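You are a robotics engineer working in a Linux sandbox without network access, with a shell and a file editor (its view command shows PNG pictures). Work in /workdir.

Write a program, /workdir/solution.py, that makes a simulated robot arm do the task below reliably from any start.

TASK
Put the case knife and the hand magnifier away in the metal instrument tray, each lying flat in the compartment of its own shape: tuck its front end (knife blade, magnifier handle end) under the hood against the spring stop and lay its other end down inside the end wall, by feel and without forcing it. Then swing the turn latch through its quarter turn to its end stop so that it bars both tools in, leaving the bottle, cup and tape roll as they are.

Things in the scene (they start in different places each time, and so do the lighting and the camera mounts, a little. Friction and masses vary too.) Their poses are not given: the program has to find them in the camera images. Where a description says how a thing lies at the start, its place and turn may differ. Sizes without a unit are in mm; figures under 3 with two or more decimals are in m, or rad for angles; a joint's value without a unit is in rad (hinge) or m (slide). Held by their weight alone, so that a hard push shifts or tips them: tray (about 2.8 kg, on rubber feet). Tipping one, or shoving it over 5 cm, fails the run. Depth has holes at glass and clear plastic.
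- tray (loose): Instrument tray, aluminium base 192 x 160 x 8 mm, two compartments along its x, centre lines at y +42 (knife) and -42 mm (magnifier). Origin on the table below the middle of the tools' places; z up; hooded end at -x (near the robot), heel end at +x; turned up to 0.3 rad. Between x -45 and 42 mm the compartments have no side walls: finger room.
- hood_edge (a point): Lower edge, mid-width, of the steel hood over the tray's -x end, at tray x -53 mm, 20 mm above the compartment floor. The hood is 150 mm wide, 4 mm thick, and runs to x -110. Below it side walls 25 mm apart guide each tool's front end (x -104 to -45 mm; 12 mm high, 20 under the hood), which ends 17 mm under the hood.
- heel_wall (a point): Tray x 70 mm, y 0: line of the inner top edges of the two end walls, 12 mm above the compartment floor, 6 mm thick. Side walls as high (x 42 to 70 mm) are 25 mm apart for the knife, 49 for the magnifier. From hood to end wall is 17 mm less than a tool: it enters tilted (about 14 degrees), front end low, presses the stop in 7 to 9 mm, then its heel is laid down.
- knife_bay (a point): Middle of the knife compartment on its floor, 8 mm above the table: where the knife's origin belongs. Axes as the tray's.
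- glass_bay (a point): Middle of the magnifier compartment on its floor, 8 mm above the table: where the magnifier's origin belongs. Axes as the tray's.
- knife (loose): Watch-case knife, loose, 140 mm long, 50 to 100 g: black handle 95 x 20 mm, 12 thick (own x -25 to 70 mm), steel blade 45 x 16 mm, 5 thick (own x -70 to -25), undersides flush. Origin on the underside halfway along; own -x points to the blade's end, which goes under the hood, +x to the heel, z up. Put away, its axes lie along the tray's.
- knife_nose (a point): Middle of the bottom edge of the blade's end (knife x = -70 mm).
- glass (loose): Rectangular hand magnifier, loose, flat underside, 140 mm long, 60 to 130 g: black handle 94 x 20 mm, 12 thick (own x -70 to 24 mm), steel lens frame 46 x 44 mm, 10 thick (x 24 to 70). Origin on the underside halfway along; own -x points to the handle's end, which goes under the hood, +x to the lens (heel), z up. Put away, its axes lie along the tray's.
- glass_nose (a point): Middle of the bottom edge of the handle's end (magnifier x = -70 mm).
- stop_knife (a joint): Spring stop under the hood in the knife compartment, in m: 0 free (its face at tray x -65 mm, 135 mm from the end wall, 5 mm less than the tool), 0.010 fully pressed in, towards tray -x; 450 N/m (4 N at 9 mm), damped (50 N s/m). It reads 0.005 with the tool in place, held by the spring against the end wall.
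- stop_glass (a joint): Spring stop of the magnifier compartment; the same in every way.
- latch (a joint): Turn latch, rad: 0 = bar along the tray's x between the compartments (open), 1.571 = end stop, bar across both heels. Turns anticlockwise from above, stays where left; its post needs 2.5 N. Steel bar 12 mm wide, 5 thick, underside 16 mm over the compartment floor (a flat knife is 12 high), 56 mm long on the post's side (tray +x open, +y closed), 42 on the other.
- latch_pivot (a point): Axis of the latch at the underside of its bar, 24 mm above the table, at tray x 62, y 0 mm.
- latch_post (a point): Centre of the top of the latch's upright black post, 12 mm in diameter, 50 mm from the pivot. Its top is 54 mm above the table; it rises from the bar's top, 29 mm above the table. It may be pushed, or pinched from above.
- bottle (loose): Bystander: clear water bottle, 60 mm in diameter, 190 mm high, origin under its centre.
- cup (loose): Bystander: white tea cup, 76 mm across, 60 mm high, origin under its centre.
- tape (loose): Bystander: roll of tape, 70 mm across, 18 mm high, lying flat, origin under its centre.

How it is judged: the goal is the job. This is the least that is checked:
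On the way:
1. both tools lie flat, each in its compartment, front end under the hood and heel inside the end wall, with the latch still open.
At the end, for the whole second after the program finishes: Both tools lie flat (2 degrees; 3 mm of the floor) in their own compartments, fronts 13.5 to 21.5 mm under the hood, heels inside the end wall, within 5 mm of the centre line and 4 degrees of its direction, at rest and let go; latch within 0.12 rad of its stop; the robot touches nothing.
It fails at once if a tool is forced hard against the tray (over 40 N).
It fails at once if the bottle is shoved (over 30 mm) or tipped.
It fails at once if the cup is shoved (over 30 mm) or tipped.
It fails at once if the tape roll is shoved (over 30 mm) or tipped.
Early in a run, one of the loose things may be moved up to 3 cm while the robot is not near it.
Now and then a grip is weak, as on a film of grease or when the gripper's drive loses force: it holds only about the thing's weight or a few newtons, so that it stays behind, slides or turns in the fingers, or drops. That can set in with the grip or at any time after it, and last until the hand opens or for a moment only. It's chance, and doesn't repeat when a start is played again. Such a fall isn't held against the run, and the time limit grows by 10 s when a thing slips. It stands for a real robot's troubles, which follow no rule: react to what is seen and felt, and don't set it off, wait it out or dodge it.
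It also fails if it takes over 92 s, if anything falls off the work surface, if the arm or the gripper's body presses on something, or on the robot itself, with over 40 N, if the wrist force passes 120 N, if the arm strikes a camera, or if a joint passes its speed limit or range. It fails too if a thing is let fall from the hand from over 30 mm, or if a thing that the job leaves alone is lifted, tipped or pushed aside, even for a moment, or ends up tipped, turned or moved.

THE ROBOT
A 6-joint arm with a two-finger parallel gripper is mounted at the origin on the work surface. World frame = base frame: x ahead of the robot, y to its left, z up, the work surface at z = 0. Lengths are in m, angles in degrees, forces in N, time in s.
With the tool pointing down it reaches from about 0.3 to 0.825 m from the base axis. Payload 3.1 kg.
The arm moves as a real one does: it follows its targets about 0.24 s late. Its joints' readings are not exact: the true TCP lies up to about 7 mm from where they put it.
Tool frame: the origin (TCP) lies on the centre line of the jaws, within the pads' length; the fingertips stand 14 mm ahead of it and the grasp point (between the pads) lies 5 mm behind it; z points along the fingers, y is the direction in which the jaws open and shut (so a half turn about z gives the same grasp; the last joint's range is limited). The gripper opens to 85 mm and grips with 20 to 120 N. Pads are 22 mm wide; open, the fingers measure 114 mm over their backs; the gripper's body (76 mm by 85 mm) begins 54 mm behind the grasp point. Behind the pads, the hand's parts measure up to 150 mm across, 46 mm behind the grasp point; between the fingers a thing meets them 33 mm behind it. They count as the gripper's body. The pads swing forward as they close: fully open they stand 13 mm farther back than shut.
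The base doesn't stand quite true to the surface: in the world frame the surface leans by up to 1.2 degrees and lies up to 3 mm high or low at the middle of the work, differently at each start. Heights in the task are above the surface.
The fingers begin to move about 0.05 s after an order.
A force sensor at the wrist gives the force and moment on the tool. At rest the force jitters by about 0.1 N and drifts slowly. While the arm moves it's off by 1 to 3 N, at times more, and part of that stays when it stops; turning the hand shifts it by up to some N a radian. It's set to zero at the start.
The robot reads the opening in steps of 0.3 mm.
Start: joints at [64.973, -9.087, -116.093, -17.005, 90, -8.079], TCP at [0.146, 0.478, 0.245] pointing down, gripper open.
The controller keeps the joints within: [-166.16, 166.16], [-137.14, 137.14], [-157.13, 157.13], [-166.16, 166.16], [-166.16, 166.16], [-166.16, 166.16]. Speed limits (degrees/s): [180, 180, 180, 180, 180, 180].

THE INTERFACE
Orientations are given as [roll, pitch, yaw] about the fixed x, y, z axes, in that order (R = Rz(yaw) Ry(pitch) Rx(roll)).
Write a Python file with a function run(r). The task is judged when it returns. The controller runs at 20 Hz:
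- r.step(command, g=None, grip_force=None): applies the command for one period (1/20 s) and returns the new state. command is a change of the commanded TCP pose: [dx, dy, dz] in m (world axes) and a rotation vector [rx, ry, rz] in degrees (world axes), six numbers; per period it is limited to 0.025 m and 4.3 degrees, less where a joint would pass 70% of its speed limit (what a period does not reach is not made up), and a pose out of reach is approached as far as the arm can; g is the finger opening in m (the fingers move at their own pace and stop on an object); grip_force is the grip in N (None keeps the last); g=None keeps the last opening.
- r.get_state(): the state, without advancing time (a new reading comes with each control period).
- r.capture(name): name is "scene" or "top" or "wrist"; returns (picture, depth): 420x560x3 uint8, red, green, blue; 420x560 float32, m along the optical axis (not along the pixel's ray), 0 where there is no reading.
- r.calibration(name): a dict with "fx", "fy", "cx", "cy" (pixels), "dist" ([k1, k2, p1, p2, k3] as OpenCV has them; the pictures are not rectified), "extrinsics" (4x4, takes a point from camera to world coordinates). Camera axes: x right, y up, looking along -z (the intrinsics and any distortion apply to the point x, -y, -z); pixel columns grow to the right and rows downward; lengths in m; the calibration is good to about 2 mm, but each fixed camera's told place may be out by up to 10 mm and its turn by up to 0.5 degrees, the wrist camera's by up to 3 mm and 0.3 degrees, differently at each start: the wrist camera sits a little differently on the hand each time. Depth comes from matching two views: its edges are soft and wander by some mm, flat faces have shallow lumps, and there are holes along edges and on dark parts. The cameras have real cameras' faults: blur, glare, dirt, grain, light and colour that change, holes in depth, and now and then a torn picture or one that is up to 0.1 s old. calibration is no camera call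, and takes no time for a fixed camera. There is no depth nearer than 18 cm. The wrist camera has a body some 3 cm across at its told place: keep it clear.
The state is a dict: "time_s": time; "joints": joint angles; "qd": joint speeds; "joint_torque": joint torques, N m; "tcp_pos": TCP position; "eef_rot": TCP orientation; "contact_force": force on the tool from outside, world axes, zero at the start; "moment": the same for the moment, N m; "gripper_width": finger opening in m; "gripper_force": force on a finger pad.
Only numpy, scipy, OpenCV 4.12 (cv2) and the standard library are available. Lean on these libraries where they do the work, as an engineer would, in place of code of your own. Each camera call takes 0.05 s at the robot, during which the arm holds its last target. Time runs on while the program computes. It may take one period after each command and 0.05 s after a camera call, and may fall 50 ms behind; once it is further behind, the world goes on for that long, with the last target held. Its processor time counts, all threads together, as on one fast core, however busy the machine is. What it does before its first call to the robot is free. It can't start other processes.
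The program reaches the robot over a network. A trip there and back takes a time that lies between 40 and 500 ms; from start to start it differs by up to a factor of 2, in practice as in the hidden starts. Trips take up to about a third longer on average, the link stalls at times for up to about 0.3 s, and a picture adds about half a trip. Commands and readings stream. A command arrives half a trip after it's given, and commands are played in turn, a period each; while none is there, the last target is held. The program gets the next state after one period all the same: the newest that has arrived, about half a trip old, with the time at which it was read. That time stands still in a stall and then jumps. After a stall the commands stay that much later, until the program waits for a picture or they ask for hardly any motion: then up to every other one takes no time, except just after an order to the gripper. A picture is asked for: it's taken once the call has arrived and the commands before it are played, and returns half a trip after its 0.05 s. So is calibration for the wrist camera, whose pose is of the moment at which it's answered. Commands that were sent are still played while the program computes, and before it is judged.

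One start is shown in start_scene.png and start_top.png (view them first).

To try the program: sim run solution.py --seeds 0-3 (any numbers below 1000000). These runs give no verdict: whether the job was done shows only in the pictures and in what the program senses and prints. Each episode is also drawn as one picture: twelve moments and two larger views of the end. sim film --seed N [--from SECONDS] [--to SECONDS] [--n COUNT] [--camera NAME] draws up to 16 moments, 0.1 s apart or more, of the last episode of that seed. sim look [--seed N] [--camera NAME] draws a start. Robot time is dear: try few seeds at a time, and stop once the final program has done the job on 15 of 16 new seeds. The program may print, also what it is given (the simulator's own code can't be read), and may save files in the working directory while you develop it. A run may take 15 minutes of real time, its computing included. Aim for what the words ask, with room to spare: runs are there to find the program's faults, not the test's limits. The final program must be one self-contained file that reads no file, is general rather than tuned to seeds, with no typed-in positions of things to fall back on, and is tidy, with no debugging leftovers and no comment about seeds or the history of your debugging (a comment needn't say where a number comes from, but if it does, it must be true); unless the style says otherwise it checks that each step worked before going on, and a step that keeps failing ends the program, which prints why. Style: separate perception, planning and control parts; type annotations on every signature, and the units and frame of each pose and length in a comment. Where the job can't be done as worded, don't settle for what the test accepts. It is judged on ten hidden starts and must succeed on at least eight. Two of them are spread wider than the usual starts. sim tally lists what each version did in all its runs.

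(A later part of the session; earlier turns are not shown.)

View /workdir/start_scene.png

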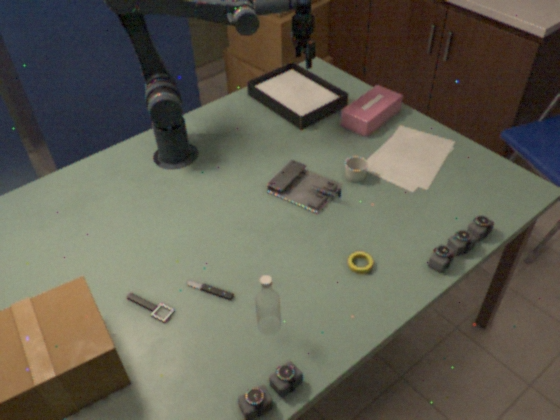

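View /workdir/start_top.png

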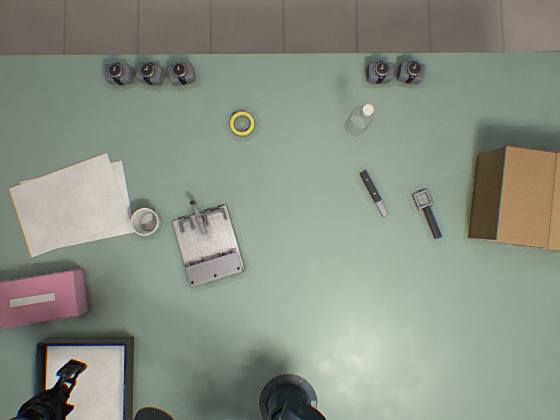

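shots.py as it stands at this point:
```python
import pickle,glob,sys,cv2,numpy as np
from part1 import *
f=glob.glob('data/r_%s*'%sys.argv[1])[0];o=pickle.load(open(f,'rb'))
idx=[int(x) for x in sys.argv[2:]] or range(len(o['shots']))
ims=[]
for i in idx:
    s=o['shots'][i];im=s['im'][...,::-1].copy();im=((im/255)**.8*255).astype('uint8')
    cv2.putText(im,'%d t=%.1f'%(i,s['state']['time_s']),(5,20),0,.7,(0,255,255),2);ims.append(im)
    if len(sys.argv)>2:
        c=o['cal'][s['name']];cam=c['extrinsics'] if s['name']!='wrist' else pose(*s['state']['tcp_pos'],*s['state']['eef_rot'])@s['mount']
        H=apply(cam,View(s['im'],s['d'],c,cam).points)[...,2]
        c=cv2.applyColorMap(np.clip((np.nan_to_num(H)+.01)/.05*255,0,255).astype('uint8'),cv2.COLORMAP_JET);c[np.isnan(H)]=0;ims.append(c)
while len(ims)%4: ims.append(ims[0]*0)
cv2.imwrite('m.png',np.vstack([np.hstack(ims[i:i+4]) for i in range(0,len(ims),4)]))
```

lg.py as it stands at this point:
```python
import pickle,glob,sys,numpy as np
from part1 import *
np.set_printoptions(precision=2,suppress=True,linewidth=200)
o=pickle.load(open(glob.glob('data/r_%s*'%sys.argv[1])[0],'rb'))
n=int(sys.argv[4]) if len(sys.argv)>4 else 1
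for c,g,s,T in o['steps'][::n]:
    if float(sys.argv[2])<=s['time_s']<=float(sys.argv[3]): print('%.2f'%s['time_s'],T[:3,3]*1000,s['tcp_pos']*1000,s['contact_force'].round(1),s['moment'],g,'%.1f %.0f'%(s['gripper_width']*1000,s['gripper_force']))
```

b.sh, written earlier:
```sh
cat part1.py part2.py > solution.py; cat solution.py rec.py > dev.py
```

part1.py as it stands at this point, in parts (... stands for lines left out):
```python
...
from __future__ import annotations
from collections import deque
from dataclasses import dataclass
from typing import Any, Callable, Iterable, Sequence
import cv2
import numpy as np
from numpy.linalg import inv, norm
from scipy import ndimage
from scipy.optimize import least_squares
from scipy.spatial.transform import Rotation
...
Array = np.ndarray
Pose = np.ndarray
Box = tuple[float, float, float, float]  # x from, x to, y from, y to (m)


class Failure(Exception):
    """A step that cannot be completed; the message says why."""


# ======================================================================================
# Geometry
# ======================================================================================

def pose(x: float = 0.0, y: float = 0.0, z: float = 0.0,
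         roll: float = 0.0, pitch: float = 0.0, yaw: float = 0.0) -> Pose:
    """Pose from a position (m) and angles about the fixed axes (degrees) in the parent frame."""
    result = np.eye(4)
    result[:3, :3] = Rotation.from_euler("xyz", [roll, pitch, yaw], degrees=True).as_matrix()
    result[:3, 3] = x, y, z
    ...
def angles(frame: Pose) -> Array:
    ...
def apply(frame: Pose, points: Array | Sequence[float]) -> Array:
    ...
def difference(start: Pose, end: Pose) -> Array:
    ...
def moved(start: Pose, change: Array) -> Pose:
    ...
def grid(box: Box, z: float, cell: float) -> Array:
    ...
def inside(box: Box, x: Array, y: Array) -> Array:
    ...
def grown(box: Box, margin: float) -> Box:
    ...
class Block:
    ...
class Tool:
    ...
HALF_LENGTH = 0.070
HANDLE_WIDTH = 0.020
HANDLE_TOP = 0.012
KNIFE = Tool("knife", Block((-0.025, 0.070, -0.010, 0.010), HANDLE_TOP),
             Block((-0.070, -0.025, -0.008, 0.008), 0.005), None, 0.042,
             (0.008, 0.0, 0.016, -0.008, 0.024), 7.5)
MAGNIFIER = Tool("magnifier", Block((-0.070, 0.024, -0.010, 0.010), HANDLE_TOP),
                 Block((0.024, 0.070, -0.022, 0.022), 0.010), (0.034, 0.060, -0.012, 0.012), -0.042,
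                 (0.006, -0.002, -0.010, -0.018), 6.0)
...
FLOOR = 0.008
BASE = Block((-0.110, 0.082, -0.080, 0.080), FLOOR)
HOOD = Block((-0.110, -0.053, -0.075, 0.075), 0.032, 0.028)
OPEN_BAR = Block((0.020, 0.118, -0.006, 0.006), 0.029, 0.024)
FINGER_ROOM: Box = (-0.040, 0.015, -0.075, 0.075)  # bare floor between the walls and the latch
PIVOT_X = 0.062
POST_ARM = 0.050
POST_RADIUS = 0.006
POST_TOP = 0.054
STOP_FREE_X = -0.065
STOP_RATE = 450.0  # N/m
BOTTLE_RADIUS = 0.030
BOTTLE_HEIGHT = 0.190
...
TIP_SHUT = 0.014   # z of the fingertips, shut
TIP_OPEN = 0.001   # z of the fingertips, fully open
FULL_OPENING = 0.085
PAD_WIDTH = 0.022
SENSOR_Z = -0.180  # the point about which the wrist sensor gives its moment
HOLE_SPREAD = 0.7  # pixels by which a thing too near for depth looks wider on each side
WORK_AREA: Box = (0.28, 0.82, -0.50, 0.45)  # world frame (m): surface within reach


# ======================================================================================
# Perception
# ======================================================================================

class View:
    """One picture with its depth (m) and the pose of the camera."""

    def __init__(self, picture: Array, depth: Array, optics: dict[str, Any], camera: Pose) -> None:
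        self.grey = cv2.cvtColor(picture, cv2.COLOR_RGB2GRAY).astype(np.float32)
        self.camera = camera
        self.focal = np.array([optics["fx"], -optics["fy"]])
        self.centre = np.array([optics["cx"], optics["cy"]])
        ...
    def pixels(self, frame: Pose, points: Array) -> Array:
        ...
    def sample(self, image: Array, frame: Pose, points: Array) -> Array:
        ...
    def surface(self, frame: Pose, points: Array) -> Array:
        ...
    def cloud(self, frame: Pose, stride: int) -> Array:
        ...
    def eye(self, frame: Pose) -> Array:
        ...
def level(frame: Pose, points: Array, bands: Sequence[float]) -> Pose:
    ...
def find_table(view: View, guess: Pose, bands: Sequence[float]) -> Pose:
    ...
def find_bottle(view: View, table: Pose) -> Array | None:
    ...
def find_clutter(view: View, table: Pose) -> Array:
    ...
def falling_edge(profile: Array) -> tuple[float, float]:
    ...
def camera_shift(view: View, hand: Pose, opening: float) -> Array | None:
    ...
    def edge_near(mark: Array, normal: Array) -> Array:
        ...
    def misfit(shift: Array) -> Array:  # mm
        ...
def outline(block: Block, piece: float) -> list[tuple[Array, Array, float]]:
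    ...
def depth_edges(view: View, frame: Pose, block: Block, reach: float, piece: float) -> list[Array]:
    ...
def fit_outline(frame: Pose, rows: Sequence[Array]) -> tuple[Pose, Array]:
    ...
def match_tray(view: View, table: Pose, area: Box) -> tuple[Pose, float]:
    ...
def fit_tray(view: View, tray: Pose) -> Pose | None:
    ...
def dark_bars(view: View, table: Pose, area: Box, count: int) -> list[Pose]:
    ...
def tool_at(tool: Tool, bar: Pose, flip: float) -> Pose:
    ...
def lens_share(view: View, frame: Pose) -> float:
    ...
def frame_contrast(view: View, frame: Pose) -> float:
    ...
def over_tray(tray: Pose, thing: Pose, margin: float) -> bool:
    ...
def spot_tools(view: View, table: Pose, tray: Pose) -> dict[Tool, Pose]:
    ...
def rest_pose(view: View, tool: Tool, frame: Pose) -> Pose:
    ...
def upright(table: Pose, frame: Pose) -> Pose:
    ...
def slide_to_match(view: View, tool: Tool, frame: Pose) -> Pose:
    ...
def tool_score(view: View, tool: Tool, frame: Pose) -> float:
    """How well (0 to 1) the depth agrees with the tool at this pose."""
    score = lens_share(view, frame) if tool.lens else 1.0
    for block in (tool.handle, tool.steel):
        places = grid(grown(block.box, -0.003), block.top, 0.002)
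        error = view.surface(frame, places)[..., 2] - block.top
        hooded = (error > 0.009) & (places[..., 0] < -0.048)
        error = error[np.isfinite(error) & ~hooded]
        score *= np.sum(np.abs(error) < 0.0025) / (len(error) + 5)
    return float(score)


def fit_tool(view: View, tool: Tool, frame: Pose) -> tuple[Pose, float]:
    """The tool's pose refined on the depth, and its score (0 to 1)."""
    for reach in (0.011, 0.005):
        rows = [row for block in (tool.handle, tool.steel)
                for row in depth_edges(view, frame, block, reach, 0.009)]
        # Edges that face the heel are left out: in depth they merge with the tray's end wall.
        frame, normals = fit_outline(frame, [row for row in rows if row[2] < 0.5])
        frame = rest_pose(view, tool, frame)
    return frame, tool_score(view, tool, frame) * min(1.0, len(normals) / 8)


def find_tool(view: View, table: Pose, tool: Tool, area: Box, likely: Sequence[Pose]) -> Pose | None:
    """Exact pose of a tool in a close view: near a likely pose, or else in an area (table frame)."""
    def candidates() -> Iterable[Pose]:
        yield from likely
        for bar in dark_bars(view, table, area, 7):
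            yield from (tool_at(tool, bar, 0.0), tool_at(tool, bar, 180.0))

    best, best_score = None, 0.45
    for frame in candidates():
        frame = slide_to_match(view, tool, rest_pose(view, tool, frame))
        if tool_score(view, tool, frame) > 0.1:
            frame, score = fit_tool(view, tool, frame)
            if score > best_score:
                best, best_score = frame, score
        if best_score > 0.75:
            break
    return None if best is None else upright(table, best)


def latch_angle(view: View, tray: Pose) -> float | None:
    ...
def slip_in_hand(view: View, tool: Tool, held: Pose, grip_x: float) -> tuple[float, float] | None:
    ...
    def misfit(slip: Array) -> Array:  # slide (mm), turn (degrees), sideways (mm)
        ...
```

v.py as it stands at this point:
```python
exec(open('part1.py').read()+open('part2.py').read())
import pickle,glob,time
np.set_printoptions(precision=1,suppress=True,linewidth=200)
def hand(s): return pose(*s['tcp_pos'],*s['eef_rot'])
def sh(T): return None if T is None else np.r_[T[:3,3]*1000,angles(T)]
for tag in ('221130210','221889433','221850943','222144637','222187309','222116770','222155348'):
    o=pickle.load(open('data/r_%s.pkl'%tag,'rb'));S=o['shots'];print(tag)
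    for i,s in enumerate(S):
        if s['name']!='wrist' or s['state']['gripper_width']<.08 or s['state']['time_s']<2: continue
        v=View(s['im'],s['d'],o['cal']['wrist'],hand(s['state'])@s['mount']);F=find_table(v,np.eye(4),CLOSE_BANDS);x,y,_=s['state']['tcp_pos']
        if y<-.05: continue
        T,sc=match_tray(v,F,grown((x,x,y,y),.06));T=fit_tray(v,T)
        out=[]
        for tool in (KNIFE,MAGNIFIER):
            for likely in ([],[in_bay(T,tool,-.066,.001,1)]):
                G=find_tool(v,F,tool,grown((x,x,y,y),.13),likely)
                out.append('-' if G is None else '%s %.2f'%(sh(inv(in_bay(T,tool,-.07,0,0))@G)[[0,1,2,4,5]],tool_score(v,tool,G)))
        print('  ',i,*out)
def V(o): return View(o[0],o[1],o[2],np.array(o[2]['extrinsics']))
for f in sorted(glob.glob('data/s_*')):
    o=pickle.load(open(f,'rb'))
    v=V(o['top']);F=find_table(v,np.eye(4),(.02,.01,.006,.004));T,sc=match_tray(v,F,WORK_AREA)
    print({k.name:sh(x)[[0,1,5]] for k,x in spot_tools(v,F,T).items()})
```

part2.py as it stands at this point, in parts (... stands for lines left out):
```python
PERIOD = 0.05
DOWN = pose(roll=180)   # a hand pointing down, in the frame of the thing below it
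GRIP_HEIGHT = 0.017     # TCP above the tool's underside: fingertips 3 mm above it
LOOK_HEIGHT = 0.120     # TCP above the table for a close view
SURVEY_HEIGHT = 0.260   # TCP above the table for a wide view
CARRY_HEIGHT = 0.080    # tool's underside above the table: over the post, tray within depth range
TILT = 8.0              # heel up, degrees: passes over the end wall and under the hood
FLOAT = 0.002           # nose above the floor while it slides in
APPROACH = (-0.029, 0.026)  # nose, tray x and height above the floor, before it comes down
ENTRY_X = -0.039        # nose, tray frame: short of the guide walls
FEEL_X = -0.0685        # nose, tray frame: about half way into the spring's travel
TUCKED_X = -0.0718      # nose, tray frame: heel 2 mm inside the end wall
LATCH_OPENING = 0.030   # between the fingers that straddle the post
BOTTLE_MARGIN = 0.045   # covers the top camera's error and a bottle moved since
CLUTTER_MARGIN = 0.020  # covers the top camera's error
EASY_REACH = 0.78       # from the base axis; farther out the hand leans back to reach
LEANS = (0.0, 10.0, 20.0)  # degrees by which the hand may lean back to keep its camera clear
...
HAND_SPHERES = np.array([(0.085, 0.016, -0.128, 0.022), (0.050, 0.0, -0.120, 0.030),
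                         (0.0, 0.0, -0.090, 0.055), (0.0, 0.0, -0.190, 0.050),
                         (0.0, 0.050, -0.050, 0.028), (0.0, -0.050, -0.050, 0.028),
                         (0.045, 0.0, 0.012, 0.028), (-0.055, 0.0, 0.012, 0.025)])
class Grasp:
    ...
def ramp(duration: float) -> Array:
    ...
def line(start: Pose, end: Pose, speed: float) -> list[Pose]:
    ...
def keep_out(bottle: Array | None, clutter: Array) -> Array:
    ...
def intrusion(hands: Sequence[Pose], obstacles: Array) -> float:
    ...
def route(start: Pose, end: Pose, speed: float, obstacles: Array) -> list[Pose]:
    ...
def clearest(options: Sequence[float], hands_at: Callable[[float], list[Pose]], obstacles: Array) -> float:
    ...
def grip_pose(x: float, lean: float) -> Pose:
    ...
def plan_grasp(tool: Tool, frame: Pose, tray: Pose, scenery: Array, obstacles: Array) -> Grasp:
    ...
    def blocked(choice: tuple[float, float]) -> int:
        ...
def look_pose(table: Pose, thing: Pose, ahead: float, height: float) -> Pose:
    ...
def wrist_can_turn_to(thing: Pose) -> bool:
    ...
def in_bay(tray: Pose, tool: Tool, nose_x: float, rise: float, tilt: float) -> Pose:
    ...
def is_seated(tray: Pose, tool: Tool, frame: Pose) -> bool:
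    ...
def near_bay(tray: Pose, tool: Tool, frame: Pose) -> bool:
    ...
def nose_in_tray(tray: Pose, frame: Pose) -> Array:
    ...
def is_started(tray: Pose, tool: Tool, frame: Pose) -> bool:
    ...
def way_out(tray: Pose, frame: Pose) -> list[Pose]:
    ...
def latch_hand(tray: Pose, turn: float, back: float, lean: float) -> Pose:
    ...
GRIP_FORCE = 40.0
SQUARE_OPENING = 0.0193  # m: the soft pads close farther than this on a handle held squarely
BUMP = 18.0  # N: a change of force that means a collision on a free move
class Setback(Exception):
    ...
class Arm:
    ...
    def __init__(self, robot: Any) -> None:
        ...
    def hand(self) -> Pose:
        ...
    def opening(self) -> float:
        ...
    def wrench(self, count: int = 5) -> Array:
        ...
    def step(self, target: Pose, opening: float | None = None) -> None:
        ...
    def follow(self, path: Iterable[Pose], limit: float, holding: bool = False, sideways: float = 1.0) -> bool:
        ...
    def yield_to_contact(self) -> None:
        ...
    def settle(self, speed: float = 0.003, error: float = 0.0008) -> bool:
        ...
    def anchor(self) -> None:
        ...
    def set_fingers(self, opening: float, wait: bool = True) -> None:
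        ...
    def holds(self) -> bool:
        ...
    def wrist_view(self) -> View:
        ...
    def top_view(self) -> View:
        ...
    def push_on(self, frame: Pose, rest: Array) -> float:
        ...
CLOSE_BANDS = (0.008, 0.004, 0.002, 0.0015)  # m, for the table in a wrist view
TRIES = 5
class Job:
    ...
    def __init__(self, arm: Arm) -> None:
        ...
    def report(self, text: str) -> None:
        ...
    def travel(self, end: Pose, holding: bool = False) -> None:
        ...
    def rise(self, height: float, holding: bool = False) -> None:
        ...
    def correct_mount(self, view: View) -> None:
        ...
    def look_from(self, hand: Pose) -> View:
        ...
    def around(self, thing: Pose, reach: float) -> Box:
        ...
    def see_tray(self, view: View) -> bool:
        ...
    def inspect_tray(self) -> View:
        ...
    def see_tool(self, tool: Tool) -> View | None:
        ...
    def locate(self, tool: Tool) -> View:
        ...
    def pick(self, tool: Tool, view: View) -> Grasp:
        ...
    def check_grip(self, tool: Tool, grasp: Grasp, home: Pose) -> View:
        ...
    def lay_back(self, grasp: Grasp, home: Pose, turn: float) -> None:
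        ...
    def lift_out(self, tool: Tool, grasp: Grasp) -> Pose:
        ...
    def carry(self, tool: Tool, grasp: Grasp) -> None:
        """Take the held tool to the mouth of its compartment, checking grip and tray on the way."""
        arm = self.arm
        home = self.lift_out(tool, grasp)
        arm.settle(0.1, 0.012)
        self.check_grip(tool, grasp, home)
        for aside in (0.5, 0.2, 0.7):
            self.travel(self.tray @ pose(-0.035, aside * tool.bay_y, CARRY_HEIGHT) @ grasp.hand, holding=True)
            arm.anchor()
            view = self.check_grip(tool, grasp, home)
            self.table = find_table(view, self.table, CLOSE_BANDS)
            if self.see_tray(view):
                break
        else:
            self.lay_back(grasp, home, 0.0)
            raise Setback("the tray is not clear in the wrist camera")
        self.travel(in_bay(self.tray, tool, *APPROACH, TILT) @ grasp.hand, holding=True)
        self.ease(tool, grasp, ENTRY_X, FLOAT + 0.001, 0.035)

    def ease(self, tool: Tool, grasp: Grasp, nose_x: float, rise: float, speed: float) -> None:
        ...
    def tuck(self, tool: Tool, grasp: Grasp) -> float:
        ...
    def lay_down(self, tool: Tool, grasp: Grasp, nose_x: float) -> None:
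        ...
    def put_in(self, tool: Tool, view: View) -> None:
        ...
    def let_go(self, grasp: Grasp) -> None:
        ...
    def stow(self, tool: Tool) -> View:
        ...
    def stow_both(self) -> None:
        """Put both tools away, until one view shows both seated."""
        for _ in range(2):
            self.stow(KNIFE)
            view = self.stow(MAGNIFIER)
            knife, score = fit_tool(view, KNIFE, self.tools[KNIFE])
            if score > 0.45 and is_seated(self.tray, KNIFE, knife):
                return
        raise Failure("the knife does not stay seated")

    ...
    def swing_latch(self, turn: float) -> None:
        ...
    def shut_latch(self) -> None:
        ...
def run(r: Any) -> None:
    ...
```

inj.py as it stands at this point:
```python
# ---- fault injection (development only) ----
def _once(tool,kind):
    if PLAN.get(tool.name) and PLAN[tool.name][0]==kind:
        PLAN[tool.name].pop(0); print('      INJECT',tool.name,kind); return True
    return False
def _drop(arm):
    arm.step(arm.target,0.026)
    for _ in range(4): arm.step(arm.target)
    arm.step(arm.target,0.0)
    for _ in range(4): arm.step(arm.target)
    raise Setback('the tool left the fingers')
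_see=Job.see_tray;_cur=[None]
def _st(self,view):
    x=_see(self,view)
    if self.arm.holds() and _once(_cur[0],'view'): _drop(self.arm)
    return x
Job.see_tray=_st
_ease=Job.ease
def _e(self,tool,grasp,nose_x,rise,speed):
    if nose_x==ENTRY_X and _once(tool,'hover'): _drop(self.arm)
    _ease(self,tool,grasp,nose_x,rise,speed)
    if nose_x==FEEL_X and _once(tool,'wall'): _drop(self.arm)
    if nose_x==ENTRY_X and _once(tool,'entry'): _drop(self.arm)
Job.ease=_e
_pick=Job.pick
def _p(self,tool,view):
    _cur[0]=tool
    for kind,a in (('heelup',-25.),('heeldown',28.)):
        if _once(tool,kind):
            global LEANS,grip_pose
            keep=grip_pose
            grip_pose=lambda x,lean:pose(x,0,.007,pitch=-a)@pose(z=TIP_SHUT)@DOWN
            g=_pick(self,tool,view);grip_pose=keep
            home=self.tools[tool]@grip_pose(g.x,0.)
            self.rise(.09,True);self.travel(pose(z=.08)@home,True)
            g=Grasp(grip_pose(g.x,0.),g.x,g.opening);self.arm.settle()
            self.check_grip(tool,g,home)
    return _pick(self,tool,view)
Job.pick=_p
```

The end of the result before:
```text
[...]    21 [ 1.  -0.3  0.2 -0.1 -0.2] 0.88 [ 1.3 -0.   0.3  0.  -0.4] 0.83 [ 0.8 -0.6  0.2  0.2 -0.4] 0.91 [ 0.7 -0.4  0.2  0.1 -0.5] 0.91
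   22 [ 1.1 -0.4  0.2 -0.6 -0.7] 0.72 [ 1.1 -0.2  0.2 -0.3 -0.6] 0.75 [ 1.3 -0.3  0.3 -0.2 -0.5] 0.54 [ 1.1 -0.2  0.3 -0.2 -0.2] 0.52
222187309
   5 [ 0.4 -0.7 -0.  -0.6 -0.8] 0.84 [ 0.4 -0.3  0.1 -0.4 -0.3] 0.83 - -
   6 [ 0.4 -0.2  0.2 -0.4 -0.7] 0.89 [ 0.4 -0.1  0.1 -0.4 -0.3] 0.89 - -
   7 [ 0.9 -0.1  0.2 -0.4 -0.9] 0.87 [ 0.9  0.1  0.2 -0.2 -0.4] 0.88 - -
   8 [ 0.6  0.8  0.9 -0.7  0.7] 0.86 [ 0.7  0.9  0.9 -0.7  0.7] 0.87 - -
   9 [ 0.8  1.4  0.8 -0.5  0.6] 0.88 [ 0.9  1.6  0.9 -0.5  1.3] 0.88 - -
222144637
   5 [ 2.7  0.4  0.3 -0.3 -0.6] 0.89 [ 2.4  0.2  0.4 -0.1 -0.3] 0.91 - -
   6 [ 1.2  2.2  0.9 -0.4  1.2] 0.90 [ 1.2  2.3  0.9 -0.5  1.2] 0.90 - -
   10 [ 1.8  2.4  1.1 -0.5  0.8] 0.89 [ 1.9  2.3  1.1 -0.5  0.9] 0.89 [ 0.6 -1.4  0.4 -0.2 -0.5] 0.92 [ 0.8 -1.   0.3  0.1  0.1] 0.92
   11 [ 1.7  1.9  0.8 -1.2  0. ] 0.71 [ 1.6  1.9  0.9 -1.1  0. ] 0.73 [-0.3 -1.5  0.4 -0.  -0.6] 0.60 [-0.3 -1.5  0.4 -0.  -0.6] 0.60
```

```bash
cd /workdir; cat > w.py <<'E'
exec(open('part1.py').read()+open('part2.py').read())
import pickle,glob,time
np.set_printoptions(precision=1,suppress=True,linewidth=200)
def hand(s): return pose(*s['tcp_pos'],*s['eef_rot'])
def sh(T): return None if T is None else np.r_[T[:3,3]*1000,angles(T)]
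o=pickle.load(open('data/r_222842113.pkl','rb'));S=o['shots']
for i in (5,8):
    s=S[i]
    v=View(s['im'],s['d'],o['cal']['wrist'],hand(s['state'])@s['mount']);F=find_table(v,np.eye(4),CLOSE_BANDS);x,y,_=s['state']['tcp_pos']
    for bar in dark_bars(v,F,grown((x,x,y,y),.1),3):
        G=tool_at(KNIFE,bar,0);print('bar',sh(G));G=rest_pose(v,KNIFE,G);print(sh(G));G=slide_to_match(v,KNIFE,G);print(sh(G),tool_score(v,KNIFE,G))
        for k in range(3):
            G,sc=fit_tool(v,KNIFE,G);print('   ',sh(G),sc,tool_score(v,KNIFE,G))
        print((np.nanmedian(v.surface(G,grid((-.02,.06,-.016,.017),.012,.002))[...,2],axis=1)*1000),(np.nanmedian(v.surface(G,grid((-.05,-.03,-.016,.017),.005,.002))[...,2],axis=1)*1000))
E
python3 w.py 2>/dev/null
```

```text
bar [551.6  23.2  -3.9  -0.7  -0.    0. ]
[558.   27.7  28.3  30.3  12.2   0.1]
[561.9  27.7  27.5  30.3  12.2   0.1] 0.2050328853302831
    [562.   24.8  25.8  32.3   7.8   8. ] 0.9338256800233986 0.9338256800233986
    [561.9  24.5  25.6  31.4   7.8   8.2] 0.9342748506246604 0.9342748506246604
    [561.9  24.5  25.7  30.9   7.9   8.1] 0.9341361065498995 0.9341361065498995
[ -6.3  -7.9  -7.6   3.5  11.5  12.   12.2  12.1  12.1  12.2  11.8  11.8  11.3   9.   -0.  -18.9 -24. ] [-15.6 -16.5 -17.5 -12.5  -1.9   3.9   5.2   5.    5.1   5.5   5.4   4.8   0.6  -7.8  -9.8 -10.9 -11.7]
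bar [468.1 -57.5  -3.   -0.7   0.1  12. ]
[468.5 -60.9   1.6 -19.9   6.8  11. ]
[497.7 -55.2  -2.  -19.9   6.8  11. ] 0.0
    [496.7 -47.6  -6.   -0.2   1.1   4.6] 0.0 0.03751803751803751
    [496.7 -47.4  -5.9   0.4   1.2   4.6] 0.0 0.03673913043478261
    [496.7 -47.4  -5.9   0.4   1.2   4.6] 0.0 0.03673913043478261
[11.8 12.3 11.9 12.6 12.5 12.4 12.3 12.9 11.9 12.2 12.8 12.3 12.1 12.5 12.2 12.4 12.5] [ nan  nan  nan  nan  nan  nan  nan 71.1 37.2 34.6 34.5 34.3 34.3 34.8 34.6 34.8 34.7]
bar [505.  -37.4  -3.2  -0.3   0.6  66. ]
[506.4 -39.4  -6.1 -19.2   1.1  66. ]
[498.3 -57.7  -5.7 -19.2   1.1  66. ] 0.31714285714285717
    [609.6 -27.7 176.1 -64.6   2.8  64.4] 0.0 0.0
    [651.5 -15.5 244.  -64.9   2.8  64.4] 0.0 0.0
    [651.5 -15.5 244.  -64.9   2.8  64.4] 0.0 0.0
[12.2 12.1 12.3 12.2 12.2 12.1 12.3 12.3 12.4 12.8 13.2  nan 11.  11.5 11.6 11.7 11.7] [nan nan nan nan nan nan nan nan nan nan nan nan nan nan nan nan nan]
bar [567.8  55.2  -4.2  -0.7  -0.   -0. ]
[571.2  57.9  11.5  26.7   0.5   0.1]
[569.2  57.9  11.5  26.7   0.5   0.1] 0.46134775749380214
    [569.4  52.7   9.1  28.3  -0.2   1.5] 0.8419753086419752 0.8419753086419752
    [569.3  52.8   9.2  28.7  -0.2   1.5] 0.8513919702282975 0.8513919702282975
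    [569.3  52.7   9.1  28.6  -0.2   1.5] 0.8419753086419752 0.8419753086419752
[  5.3   4.3   3.7   8.1  11.6  11.8  11.8  12.3  11.7  11.8  11.8  11.6  11.4   9.4   0.3  -9.1 -11. ] [  4.2   3.3   1.8   1.1   3.3   4.7   4.9   4.8   4.9   4.8   5.1   4.2  -1.5  -6.8  -6.5  -8.8 -11. ]
bar [448.3 -57.5  -3.   -0.7   0.1  12. ]
[448.3 -57.5  -3.   -0.7   0.1  12. ]
[477.6 -51.2  -3.   -0.7   0.1  12. ] 0.010062893081761006
    [475.2 -51.6  -6.5   1.5   0.3  12. ] 0.0 0.0
    [475.3 -51.8  -6.5   0.8   0.2  12. ] 0.0 0.0
    [475.3 -51.8  -6.5   0.9   0.2  12. ] 0.0 0.0
[12.6 13.2 13.8 16.5 15.8 13.1 12.5 12.1 12.8 12.2 26.5 35.6 35.2 35.3 35.4 35.3 34.9] [ nan  nan  nan  nan  nan  nan  nan  nan  nan 86.  33.1 25.7  9.1 30.9 34.7 23.4 19.6]
bar [507.9 -27.2  -3.3  -0.1   0.7  84. ]
[507.6 -27.6  -6.8  -9.2   0.7  84. ]
[505.1 -51.5  -6.5  -9.2   0.7  84. ] 0.4449152542372881
    [509.5 -50.4  -7.9 -57.6 -10.7  85. ] 0.0 0.9317105623605838
    [524.8 -46.5  17.1 -57.6 -10.7  85. ] 0.0 0.9339952197095054
    [524.7 -46.6  16.8 -57.6 -10.7  85. ] 0.0 0.934065934065934
[12. 12. 12. 12. 12. 12. 12. 12. 12. 12. 12. 12. 12. 12. 12. 12. 12.] [4.1 4.1 4.1 4.1 4.1 4.2 4.6 4.6 4.6 4.6 4.6 4.6 4.5 4.6 5.1 5.1 5.1]
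```

```bash
cd /workdir; python3 - <<'E'
s=open('part1.py').read()
a=s.index("    for frame in candidates():"); b=s.index("        if best_score > 0.75:")
s=s[:a]+'''    for frame in candidates():
        frame = rest_pose(view, tool, frame)
        if apply(inv(table) @ frame, (np.mean(tool.handle.box[:2]), 0.0, HANDLE_TOP))[2] < 0.007:
            continue  # a shadow
        frame, score = fit_tool(view, tool, slide_to_match(view, tool, frame))
        if score > best_score and frame[2, 2] > np.cos(np.radians(45)):
            best, best_score = frame, score
'''+s[b:]
s=s.replace("""    for reach in (0.011, 0.005):
""","""    for reach in (0.011, 0.007, 0.005):
""")
s=s.replace("""        frame = rest_pose(view, tool, frame)
    return frame, tool_score(view, tool, frame) * min(1.0, len(normals) / 8)""","""        frame = rest_pose(view, tool, frame)
        score = tool_score(view, tool, frame) * min(1.0, len(normals) / 8)
        if score < 0.03:
            break
    return frame, score""")
open('part1.py','w').write(s)
E
OMP_NUM_THREADS=1 python3 - <<'E' 2>&1
s=open('/workdir/v.py').read()
s=s[:s.index('def V(o)')].replace("'221130210','221889433','221850943','222144637','222187309','222116770','222155348'","'222842113','223085248','222187309'").replace("        print('  ',i,*out)","        print('  ',i,*out,round(time.process_time()-t0,1))").replace("        out=[]","        out=[];t0=time.process_time()")
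exec(s)
E
```

```text
222842113
   5 [ -7.  -28.7  20.5   7.5   7. ] 0.52 [ -7.  -28.7  20.5   7.5   7. ] 0.52 - - 2.3
   8 [ 1.   0.   4.3 -0.3  0.3] 0.53 [ 1.2 -0.2  4.2 -0.2  0.3] 0.50 - - 1.9
   9 [ 0.9  0.3  4.2 -0.2  0.6] 0.64 [ 1.   0.2  4.1 -0.2  0.5] 0.63 - - 1.8
   10 [ 1.5  0.6  4.  -0.1  0.4] 0.52 [ 1.6  0.6  3.8 -0.3  0.4] 0.58 - - 1.8
   11 [ 1.3  0.7  3.7 -0.1  0.2] 0.63 [1.1 0.8 3.8 0.  0.2] 0.62 - - 1.8
223085248
   8 [ 5.8  0.8  6.4 -5.2  0.5] 0.84 [ 5.6  0.9  6.5 -5.2  0.4] 0.84 - - 1.8
   9 [ 0.9 -0.2  0.2 -0.1 -0.5] 0.85 [ 1.  -0.4  0.2 -0.1 -0.2] 0.87 - - 1.9
   16 [ 1.5 -0.2  0.4  0.1  0.1] 0.86 [ 1.4 -0.3  0.3  0.1  0.1] 0.86 [31.  -2.6  8.6 -6.7 -3.7] 0.93 [31.  -2.5  8.5 -6.5 -3.7] 0.91 0.9
   17 [ 1.3 -0.3  0.2 -0.1 -0.5] 0.90 [ 1.3 -0.3  0.2 -0.3 -0.6] 0.88 [31.3 -2.3  8.8 -6.9 -3.7] 0.91 [31.3 -2.4  8.8 -6.8 -3.8] 0.92 0.8
   18 [ 1.2 -0.2  0.1  0.1  0.2] 0.90 [ 1.2 -0.2  0.1  0.   0.4] 0.91 [31.1 -2.5  8.7 -6.7 -3.7] 0.91 [31.1 -2.4  8.7 -6.7 -3.7] 0.91 0.8
   21 [ 1.2 -0.3  0.3  0.  -0.3] 0.85 [ 1.3 -0.1  0.3  0.  -0.4] 0.84 [ 0.9 -0.5  0.2  0.2 -0.5] 0.91 [ 0.7 -0.6  0.2  0.1 -0.4] 0.91 0.8
   22 [ 1.2 -0.2  0.2 -0.3 -0.6] 0.74 [ 1.2 -0.2  0.3 -0.2 -0.5] 0.76 [ 1.2 -0.9  0.3 -0.1 -0.5] 0.56 [ 1.2 -0.9  0.3 -0.1 -0.5] 0.56 2.4
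222187309
   5 [ 0.3 -0.3 -0.  -0.3 -0.4] 0.87 [ 0.3 -0.3 -0.  -0.4 -0.4] 0.86 - - 1.8
   6 [ 0.3 -0.1  0.1 -0.4 -0.3] 0.90 [ 0.3 -0.1  0.1 -0.4 -0.3] 0.90 - - 2.0
   7 [ 0.5 -0.   0.2 -0.1 -0.3] 0.88 [ 0.8  0.   0.2 -0.1 -0.2] 0.88 - - 1.7
   8 [ 0.4  0.9  0.8 -0.7  1.2] 0.87 [ 0.6  0.9  0.9 -0.7  1.2] 0.87 - - 1.8
   9 [ 1.1  1.3  0.7 -0.5  0.8] 0.82 [ 0.8  1.5  0.7 -0.5  0.8] 0.88 - - 1.7
```

```bash
cd /workdir; sh b.sh
t(){ (cat dev.py; echo "PLAN=$2"; cat inj.py) > dev_$1.py; sim run dev_$1.py --seeds $1 > o_$1.txt; }
t 20 "{'knife':['view'],'magnifier':['wall']}"; t 22 "{'knife':['entry'],'magnifier':['view']}"; t 23 "{'knife':['view'],'magnifier':['view']}"; cat o_20.txt o_22.txt o_23.txt | grep -v -e printed -e "fit_tray \[" -e shifts
```

```text
seed 20: ran (29.37 s, 3.19 s of it while the program computed)
  peaks (forces smoothed over 0.04 s; joint_speed as a share of its limit): {'wrist_N': 4.4, 'joint_speed': 0.48}
            4.6 find_tool ('knife', [536.6, -162.2, -2.0, -0.6, 0.5, 37.9], 0.94)
      4.6 s  taking the knife
            8.9 slip_in_hand -0.3 mm 1.2 deg
           11.4 slip_in_hand 0.2 mm 0.4 deg
          INJECT knife view
     12.4 s  knife: the tool left the fingers
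           13.6 latch_angle 5.3
           13.6 find_tool ('knife', None, False)
     13.6 s  searching for the knife
           16.2 find_tool ('knife', None, False)
     16.2 s  searching for the knife
           18.7 find_tool ('knife', [502.6, -346.9, -2.4, 0.4, -2.0, 145.4], 0.8)
           21.0 find_tool ('knife', None, False)
     21.0 s  searching for the knife
           24.6 find_tool ('knife', None, False)
     24.6 s  searching for the knife
           27.8 find_tool ('knife', None, False)
    stopped: the knife cannot be found lying the right way up
    log 223368266 end 28.05
seed 20 drawn, picture: /workdir/pics/film_33_20.png
1 run
seed 22: ran (83.33 s, 2.38 s of it while the program computed)
  peaks (forces smoothed over 0.04 s; joint_speed as a share of its limit): {'wrist_N': 10.18, 'joint_speed': 0.4}
            4.5 find_tool ('knife', [494.5, -274.7, -2.9, 0.0, 0.8, 15.1], 0.94)
      4.5 s  taking the knife
            8.8 slip_in_hand -0.5 mm -0.9 deg
           10.9 slip_in_hand -0.2 mm -0.8 deg
          INJECT knife entry
     13.7 s  knife: the tool left the fingers
           15.9 find_tool ('knife', [592.7, 2.4, 10.4, -0.3, -5.5, 5.8], 0.89)
                seat knife [30.0, -0.1, 7.8, 0.0, -6.5, -0.0]
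     15.9 s  taking the knife
           19.7 slip_in_hand -0.6 mm 4.0 deg
           21.2 slip_in_hand -0.4 mm 1.0 deg
           21.3 slip_in_hand -1.0 mm 4.1 deg
     24.5 s  knife: the tool slipped in the fingers
           26.4 find_tool ('knife', [591.6, 2.2, 10.5, -0.3, -5.3, 5.9], 0.86)
                seat knife [28.9, -0.2, 7.9, 0.0, -6.3, 0.1]
     26.4 s  taking the knife
           30.2 slip_in_hand -0.8 mm 1.6 deg
           31.7 slip_in_hand -0.9 mm 2.8 deg
           35.5 push_on (4.9, array([ 2.4, -0. ,  0. ]))
           36.1 push_on (7.0, array([ 3.4, -0.4,  0.4]))
           36.1 tuck -1.2
           40.2 latch_angle 3.8
           40.2 find_tool ('knife', [563.7, -0.6, 3.2, -0.3, 0.8, 5.8], 0.87)
                seat knife [0.8, 0.2, 0.2, 0.0, -0.2, 0.0]
     40.2 s  the knife is seated
           42.5 find_tool ('magnifier', [584.0, -344.6, -3.9, -0.4, 0.7, -14.6], 0.93)
     42.5 s  taking the magnifier
           46.4 slip_in_hand -1.5 mm -0.6 deg
     47.9 s  magnifier: the tool left the fingers
           49.5 find_tool ('magnifier', [537.6, -189.9, -3.8, -0.3, 0.8, -2.1], 0.94)
     49.5 s  taking the magnifier
           53.4 slip_in_hand -0.4 mm -0.7 deg
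           54.9 slip_in_hand -0.5 mm -0.6 deg
          INJECT magnifier view
     55.9 s  magnifier: the tool left the fingers
           57.1 find_tool ('magnifier', [547.9, -65.2, 20.3, -0.6, 14.4, -17.0], 0.94)
                seat magnifier [-21.2, 21.0, 16.7, 0.0, 13.7, -22.7]
     57.1 s  taking the magnifier
           61.3 slip_in_hand -0.5 mm -2.2 deg
           62.8 slip_in_hand -0.9 mm -0.5 deg
           66.6 push_on (6.2, array([ 3. , -0.6, -0.1]))
           67.4 push_on (8.1, array([ 3.7, -0.4,  0.4]))
           67.4 tuck -1.4
           71.6 latch_angle 3.7
           71.6 find_tool ('magnifier', [572.0, -84.3, 3.8, -0.3, 0.6, 5.5], 0.91)
                seat magnifier [0.7, 0.1, 0.2, -0.0, -0.4, -0.4]
     71.6 s  the magnifier is seated
                seat knife [1.2, -0.5, 0.1, -0.1, -0.1, -0.2]
           81.6 latch_angle 89.9
     81.6 s  the latch is shut
    log 223616524 end 81.9333
seed 22 drawn, picture: /workdir/pics/film_34_22.png
1 run
seed 23: ran (18.72 s, 1.01 s of it while the program computed)
  peaks (forces smoothed over 0.04 s; joint_speed as a share of its limit): {'wrist_N': 2.25, 'joint_speed': 0.55}
                clearest -0.03 0.0
            5.6 find_tool ('knife', [632.1, -293.9, 1.2, -0.6, 0.3, 4.7], 0.91)
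      5.6 s  taking the knife
                clearest 20.0 0.004
            9.9 slip_in_hand 1.7 mm 7.7 deg
           10.0 slip_in_hand -0.0 mm 1.3 deg
           14.3 slip_in_hand 0.4 mm 3.9 deg
          INJECT knife view
     15.2 s  knife: the tool left the fingers
           17.1 find_tool ('knife', [613.4, 49.4, 10.3, 0.8, -10.3, 167.6], 0.46)
                seat knife [14.8, -9.3, 4.6, -0.0, -10.2, -179.0]
     17.1 s  taking the knife
    stopped: the knife is turned beyond the wrist's range
    log 223679715 end 17.4083
seed 23 drawn, picture: /workdir/pics/film_35_23.png
1 run
```

```bash
cd /workdir; python3 shots.py 223368266 5 7; cp m.png m1.png; python3 shots.py 223679715 5 6; python3 -c "
import cv2,numpy as np
cv2.imwrite('m.png',np.vstack([cv2.imread('m1.png'),cv2.imread('m.png')]))"; python3 lg.py 223616524 20.6 21.6 | cut -c90-
```

View /workdir/m.png

```text
e 19.7 14
e 19.7 11
None 19.7 11
None 19.7 11
None 19.7 11
e 19.7 11
None 19.7 11
e 19.7 11
None 19.7 11
None 19.7 11
None 19.7 11
None 19.7 11
None 19.7 11
None 19.7 11
None 19.7 11
```

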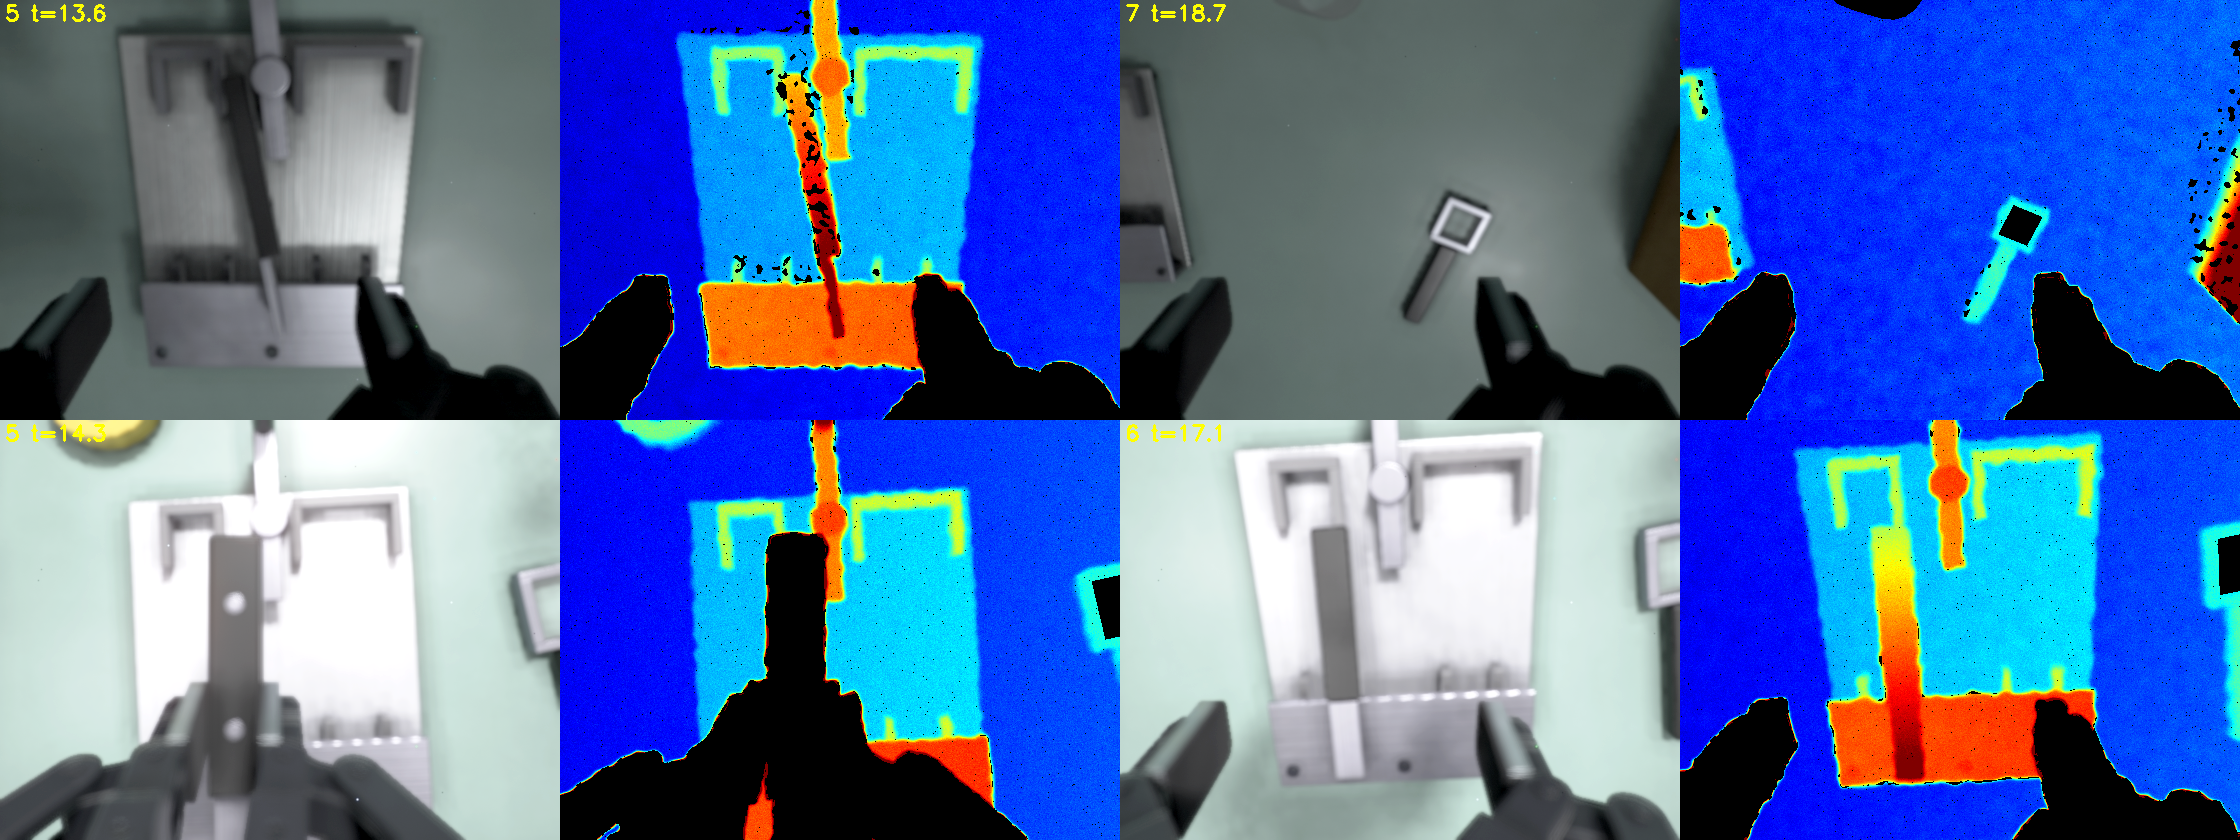

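```bash
cd /workdir; python3 - <<'E'
def rep(a,b):
    global s
    assert s.count(a)==1,(s.count(a),a)
    s=s.replace(a,b)
s=open('part1.py').read()
rep('''        hooded = (error > 0.009) & (places[..., 0] < -0.048)
        error = error[np.isfinite(error) & ~hooded]
        score *= np.sum(np.abs(error) < 0.0025) / (len(error) + 5)
''','''        hooded = (error > 0.009) & (places[..., 0] < -0.048)
        holes_expected = block is tool.handle or tool.lens is not None
        error = error[(np.isfinite(error) | (not holes_expected)) & ~hooded]
        score *= np.sum(np.abs(error) < 0.0025) / (len(error) + 5)
''')
rep("best, best_score = None, 0.45","best, best_score = None, GOOD_SCORE")
rep("class View:\n","GOOD_SCORE = 0.52  # of tool_score: below it, what is seen is not taken for the tool\n\n\nclass View:\n")
rep("# ======================================================================================\n\nGOOD","# ======================================================================================\n\nGOOD")
open('part1.py','w').write(s)
s=open('part2.py').read()
rep("score > 0.45 and is_seated","score > GOOD_SCORE and is_seated")
rep('''        for aside in (0.5, 0.2, 0.7):
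            self.travel(self.tray @ pose(-0.035, aside * tool.bay_y, CARRY_HEIGHT) @ grasp.hand, holding=True)
''','''        for aside in (0.85, 0.6, 1.0):
            hover = self.tray @ pose(HOVER_X, aside * tool.bay_y, CARRY_HEIGHT)
            self.travel(hover @ grasp.hand, holding=True)
''')
rep("APPROACH = ","HOVER_X = -0.048        # held tool, tray frame, while the tray is viewed: its heel is short of the walls\nAPPROACH = ")
open('part2.py','w').write(s)
s=open('inj.py').read()
rep("    return _pick(self,tool,view)\n","""    if _once(tool,'askew'):
        keep=grip_pose
        grip_pose=lambda x,lean:pose(x,0,.008,roll=18)@pose(z=TIP_SHUT)@DOWN
        g=_pick(self,tool,view);grip_pose=keep;print('opening',self.arm.opening())
        return Grasp(grip_pose(g.x,0.),g.x,g.opening)
    return _pick(self,tool,view)
""")
open('inj.py','w').write(s)
E
cat > w.py <<'E'
exec(open('part1.py').read()+open('part2.py').read())
import pickle,glob,time
np.set_printoptions(precision=1,suppress=True,linewidth=200)
def hand(s): return pose(*s['tcp_pos'],*s['eef_rot'])
for f in sorted(glob.glob('data/r_*'))[3:]:
    o=pickle.load(open(f,'rb'));S=o['shots'];out=[]
    for i,s in enumerate(S):
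        if s['name']!='wrist' or s['state']['gripper_width']<.08 or s['state']['time_s']<2: continue
        v=View(s['im'],s['d'],o['cal']['wrist'],hand(s['state'])@s['mount']);F=find_table(v,np.eye(4),CLOSE_BANDS);x,y,z=s['state']['tcp_pos']
        r=[]
        for tool in (KNIFE,MAGNIFIER):
            best=[0];ft=fit_tool
            def fit_tool(*a):
                x=ft(*a);best.append(x[1]);return x
            G=find_tool(v,F,tool,grown((x,x,y,y),.27 if z>.2 else .1),[]);fit_tool=ft
            r.append('%02d'%(max(best)*100))
        out.append('%d%s:%s/%s'%(i,'W' if z>.2 else '',*r))
    print(f[7:16],*out)
E
OMP_NUM_THREADS=1 python3 w.py
```

```text
221850943 1:93/00 4:89/00 5:03/94 6:02/94 9:89/92 10:75/49
221889433 1:90/00 4:86/00 5:07/94 10:04/95 15:02/90 19:86/91 20:72/50
222116770 2:90/93 5:88/00 6:40/93 9:90/92 10:74/50
222144637 2:92/00 5:87/00 6:90/00 7:03/93 10:83/92 11:71/58
222155348 2:93/00 5:84/08 6:87/00 7:02/93 10:87/91 11:74/53
222187309 2:92/85 5:73/00 6:80/00 7:83/01 8:72/00 9:78/00
222496588 2:90/00 5:88/00 6:49/94 9:85/91 10:76/52
222497066 2:92/90 5:88/00 6:04/92 9:88/92 10:76/53
222507403 2:91/00 5:84/00 6:07/93 9:88/88 10:75/49
222509521 2:89/00 5:89/00 6:02/94 9:84/86 10:72/52
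222615592 2:88/01 5:85/32 6:01/94 9:84/90 10:73/50
222615709 2:91/00 5:88/00 6:58/91 9:85/92 10:74/52
222842113 2:92/00 5:93/02 8:84/02 9:82/01 10:87/00 11:86/00
223085248 2:89/02 5:87/01 8:84/19 9:84/16 10:06/93 13:06/92 16:86/92 17:89/92 18:88/90 21:80/90 22:73/54
223368266 2:93/00 5:01/00 6W:00/00 7W:73/87 8:28/94 9W:58/00 10W:03/01
223616524 2:93/93 5:84/01 9:88/00 12:89/00 13:03/92 15:83/93 18:88/93 21:87/90 22:74/55
223679715 2:90/00 6:47/00
```

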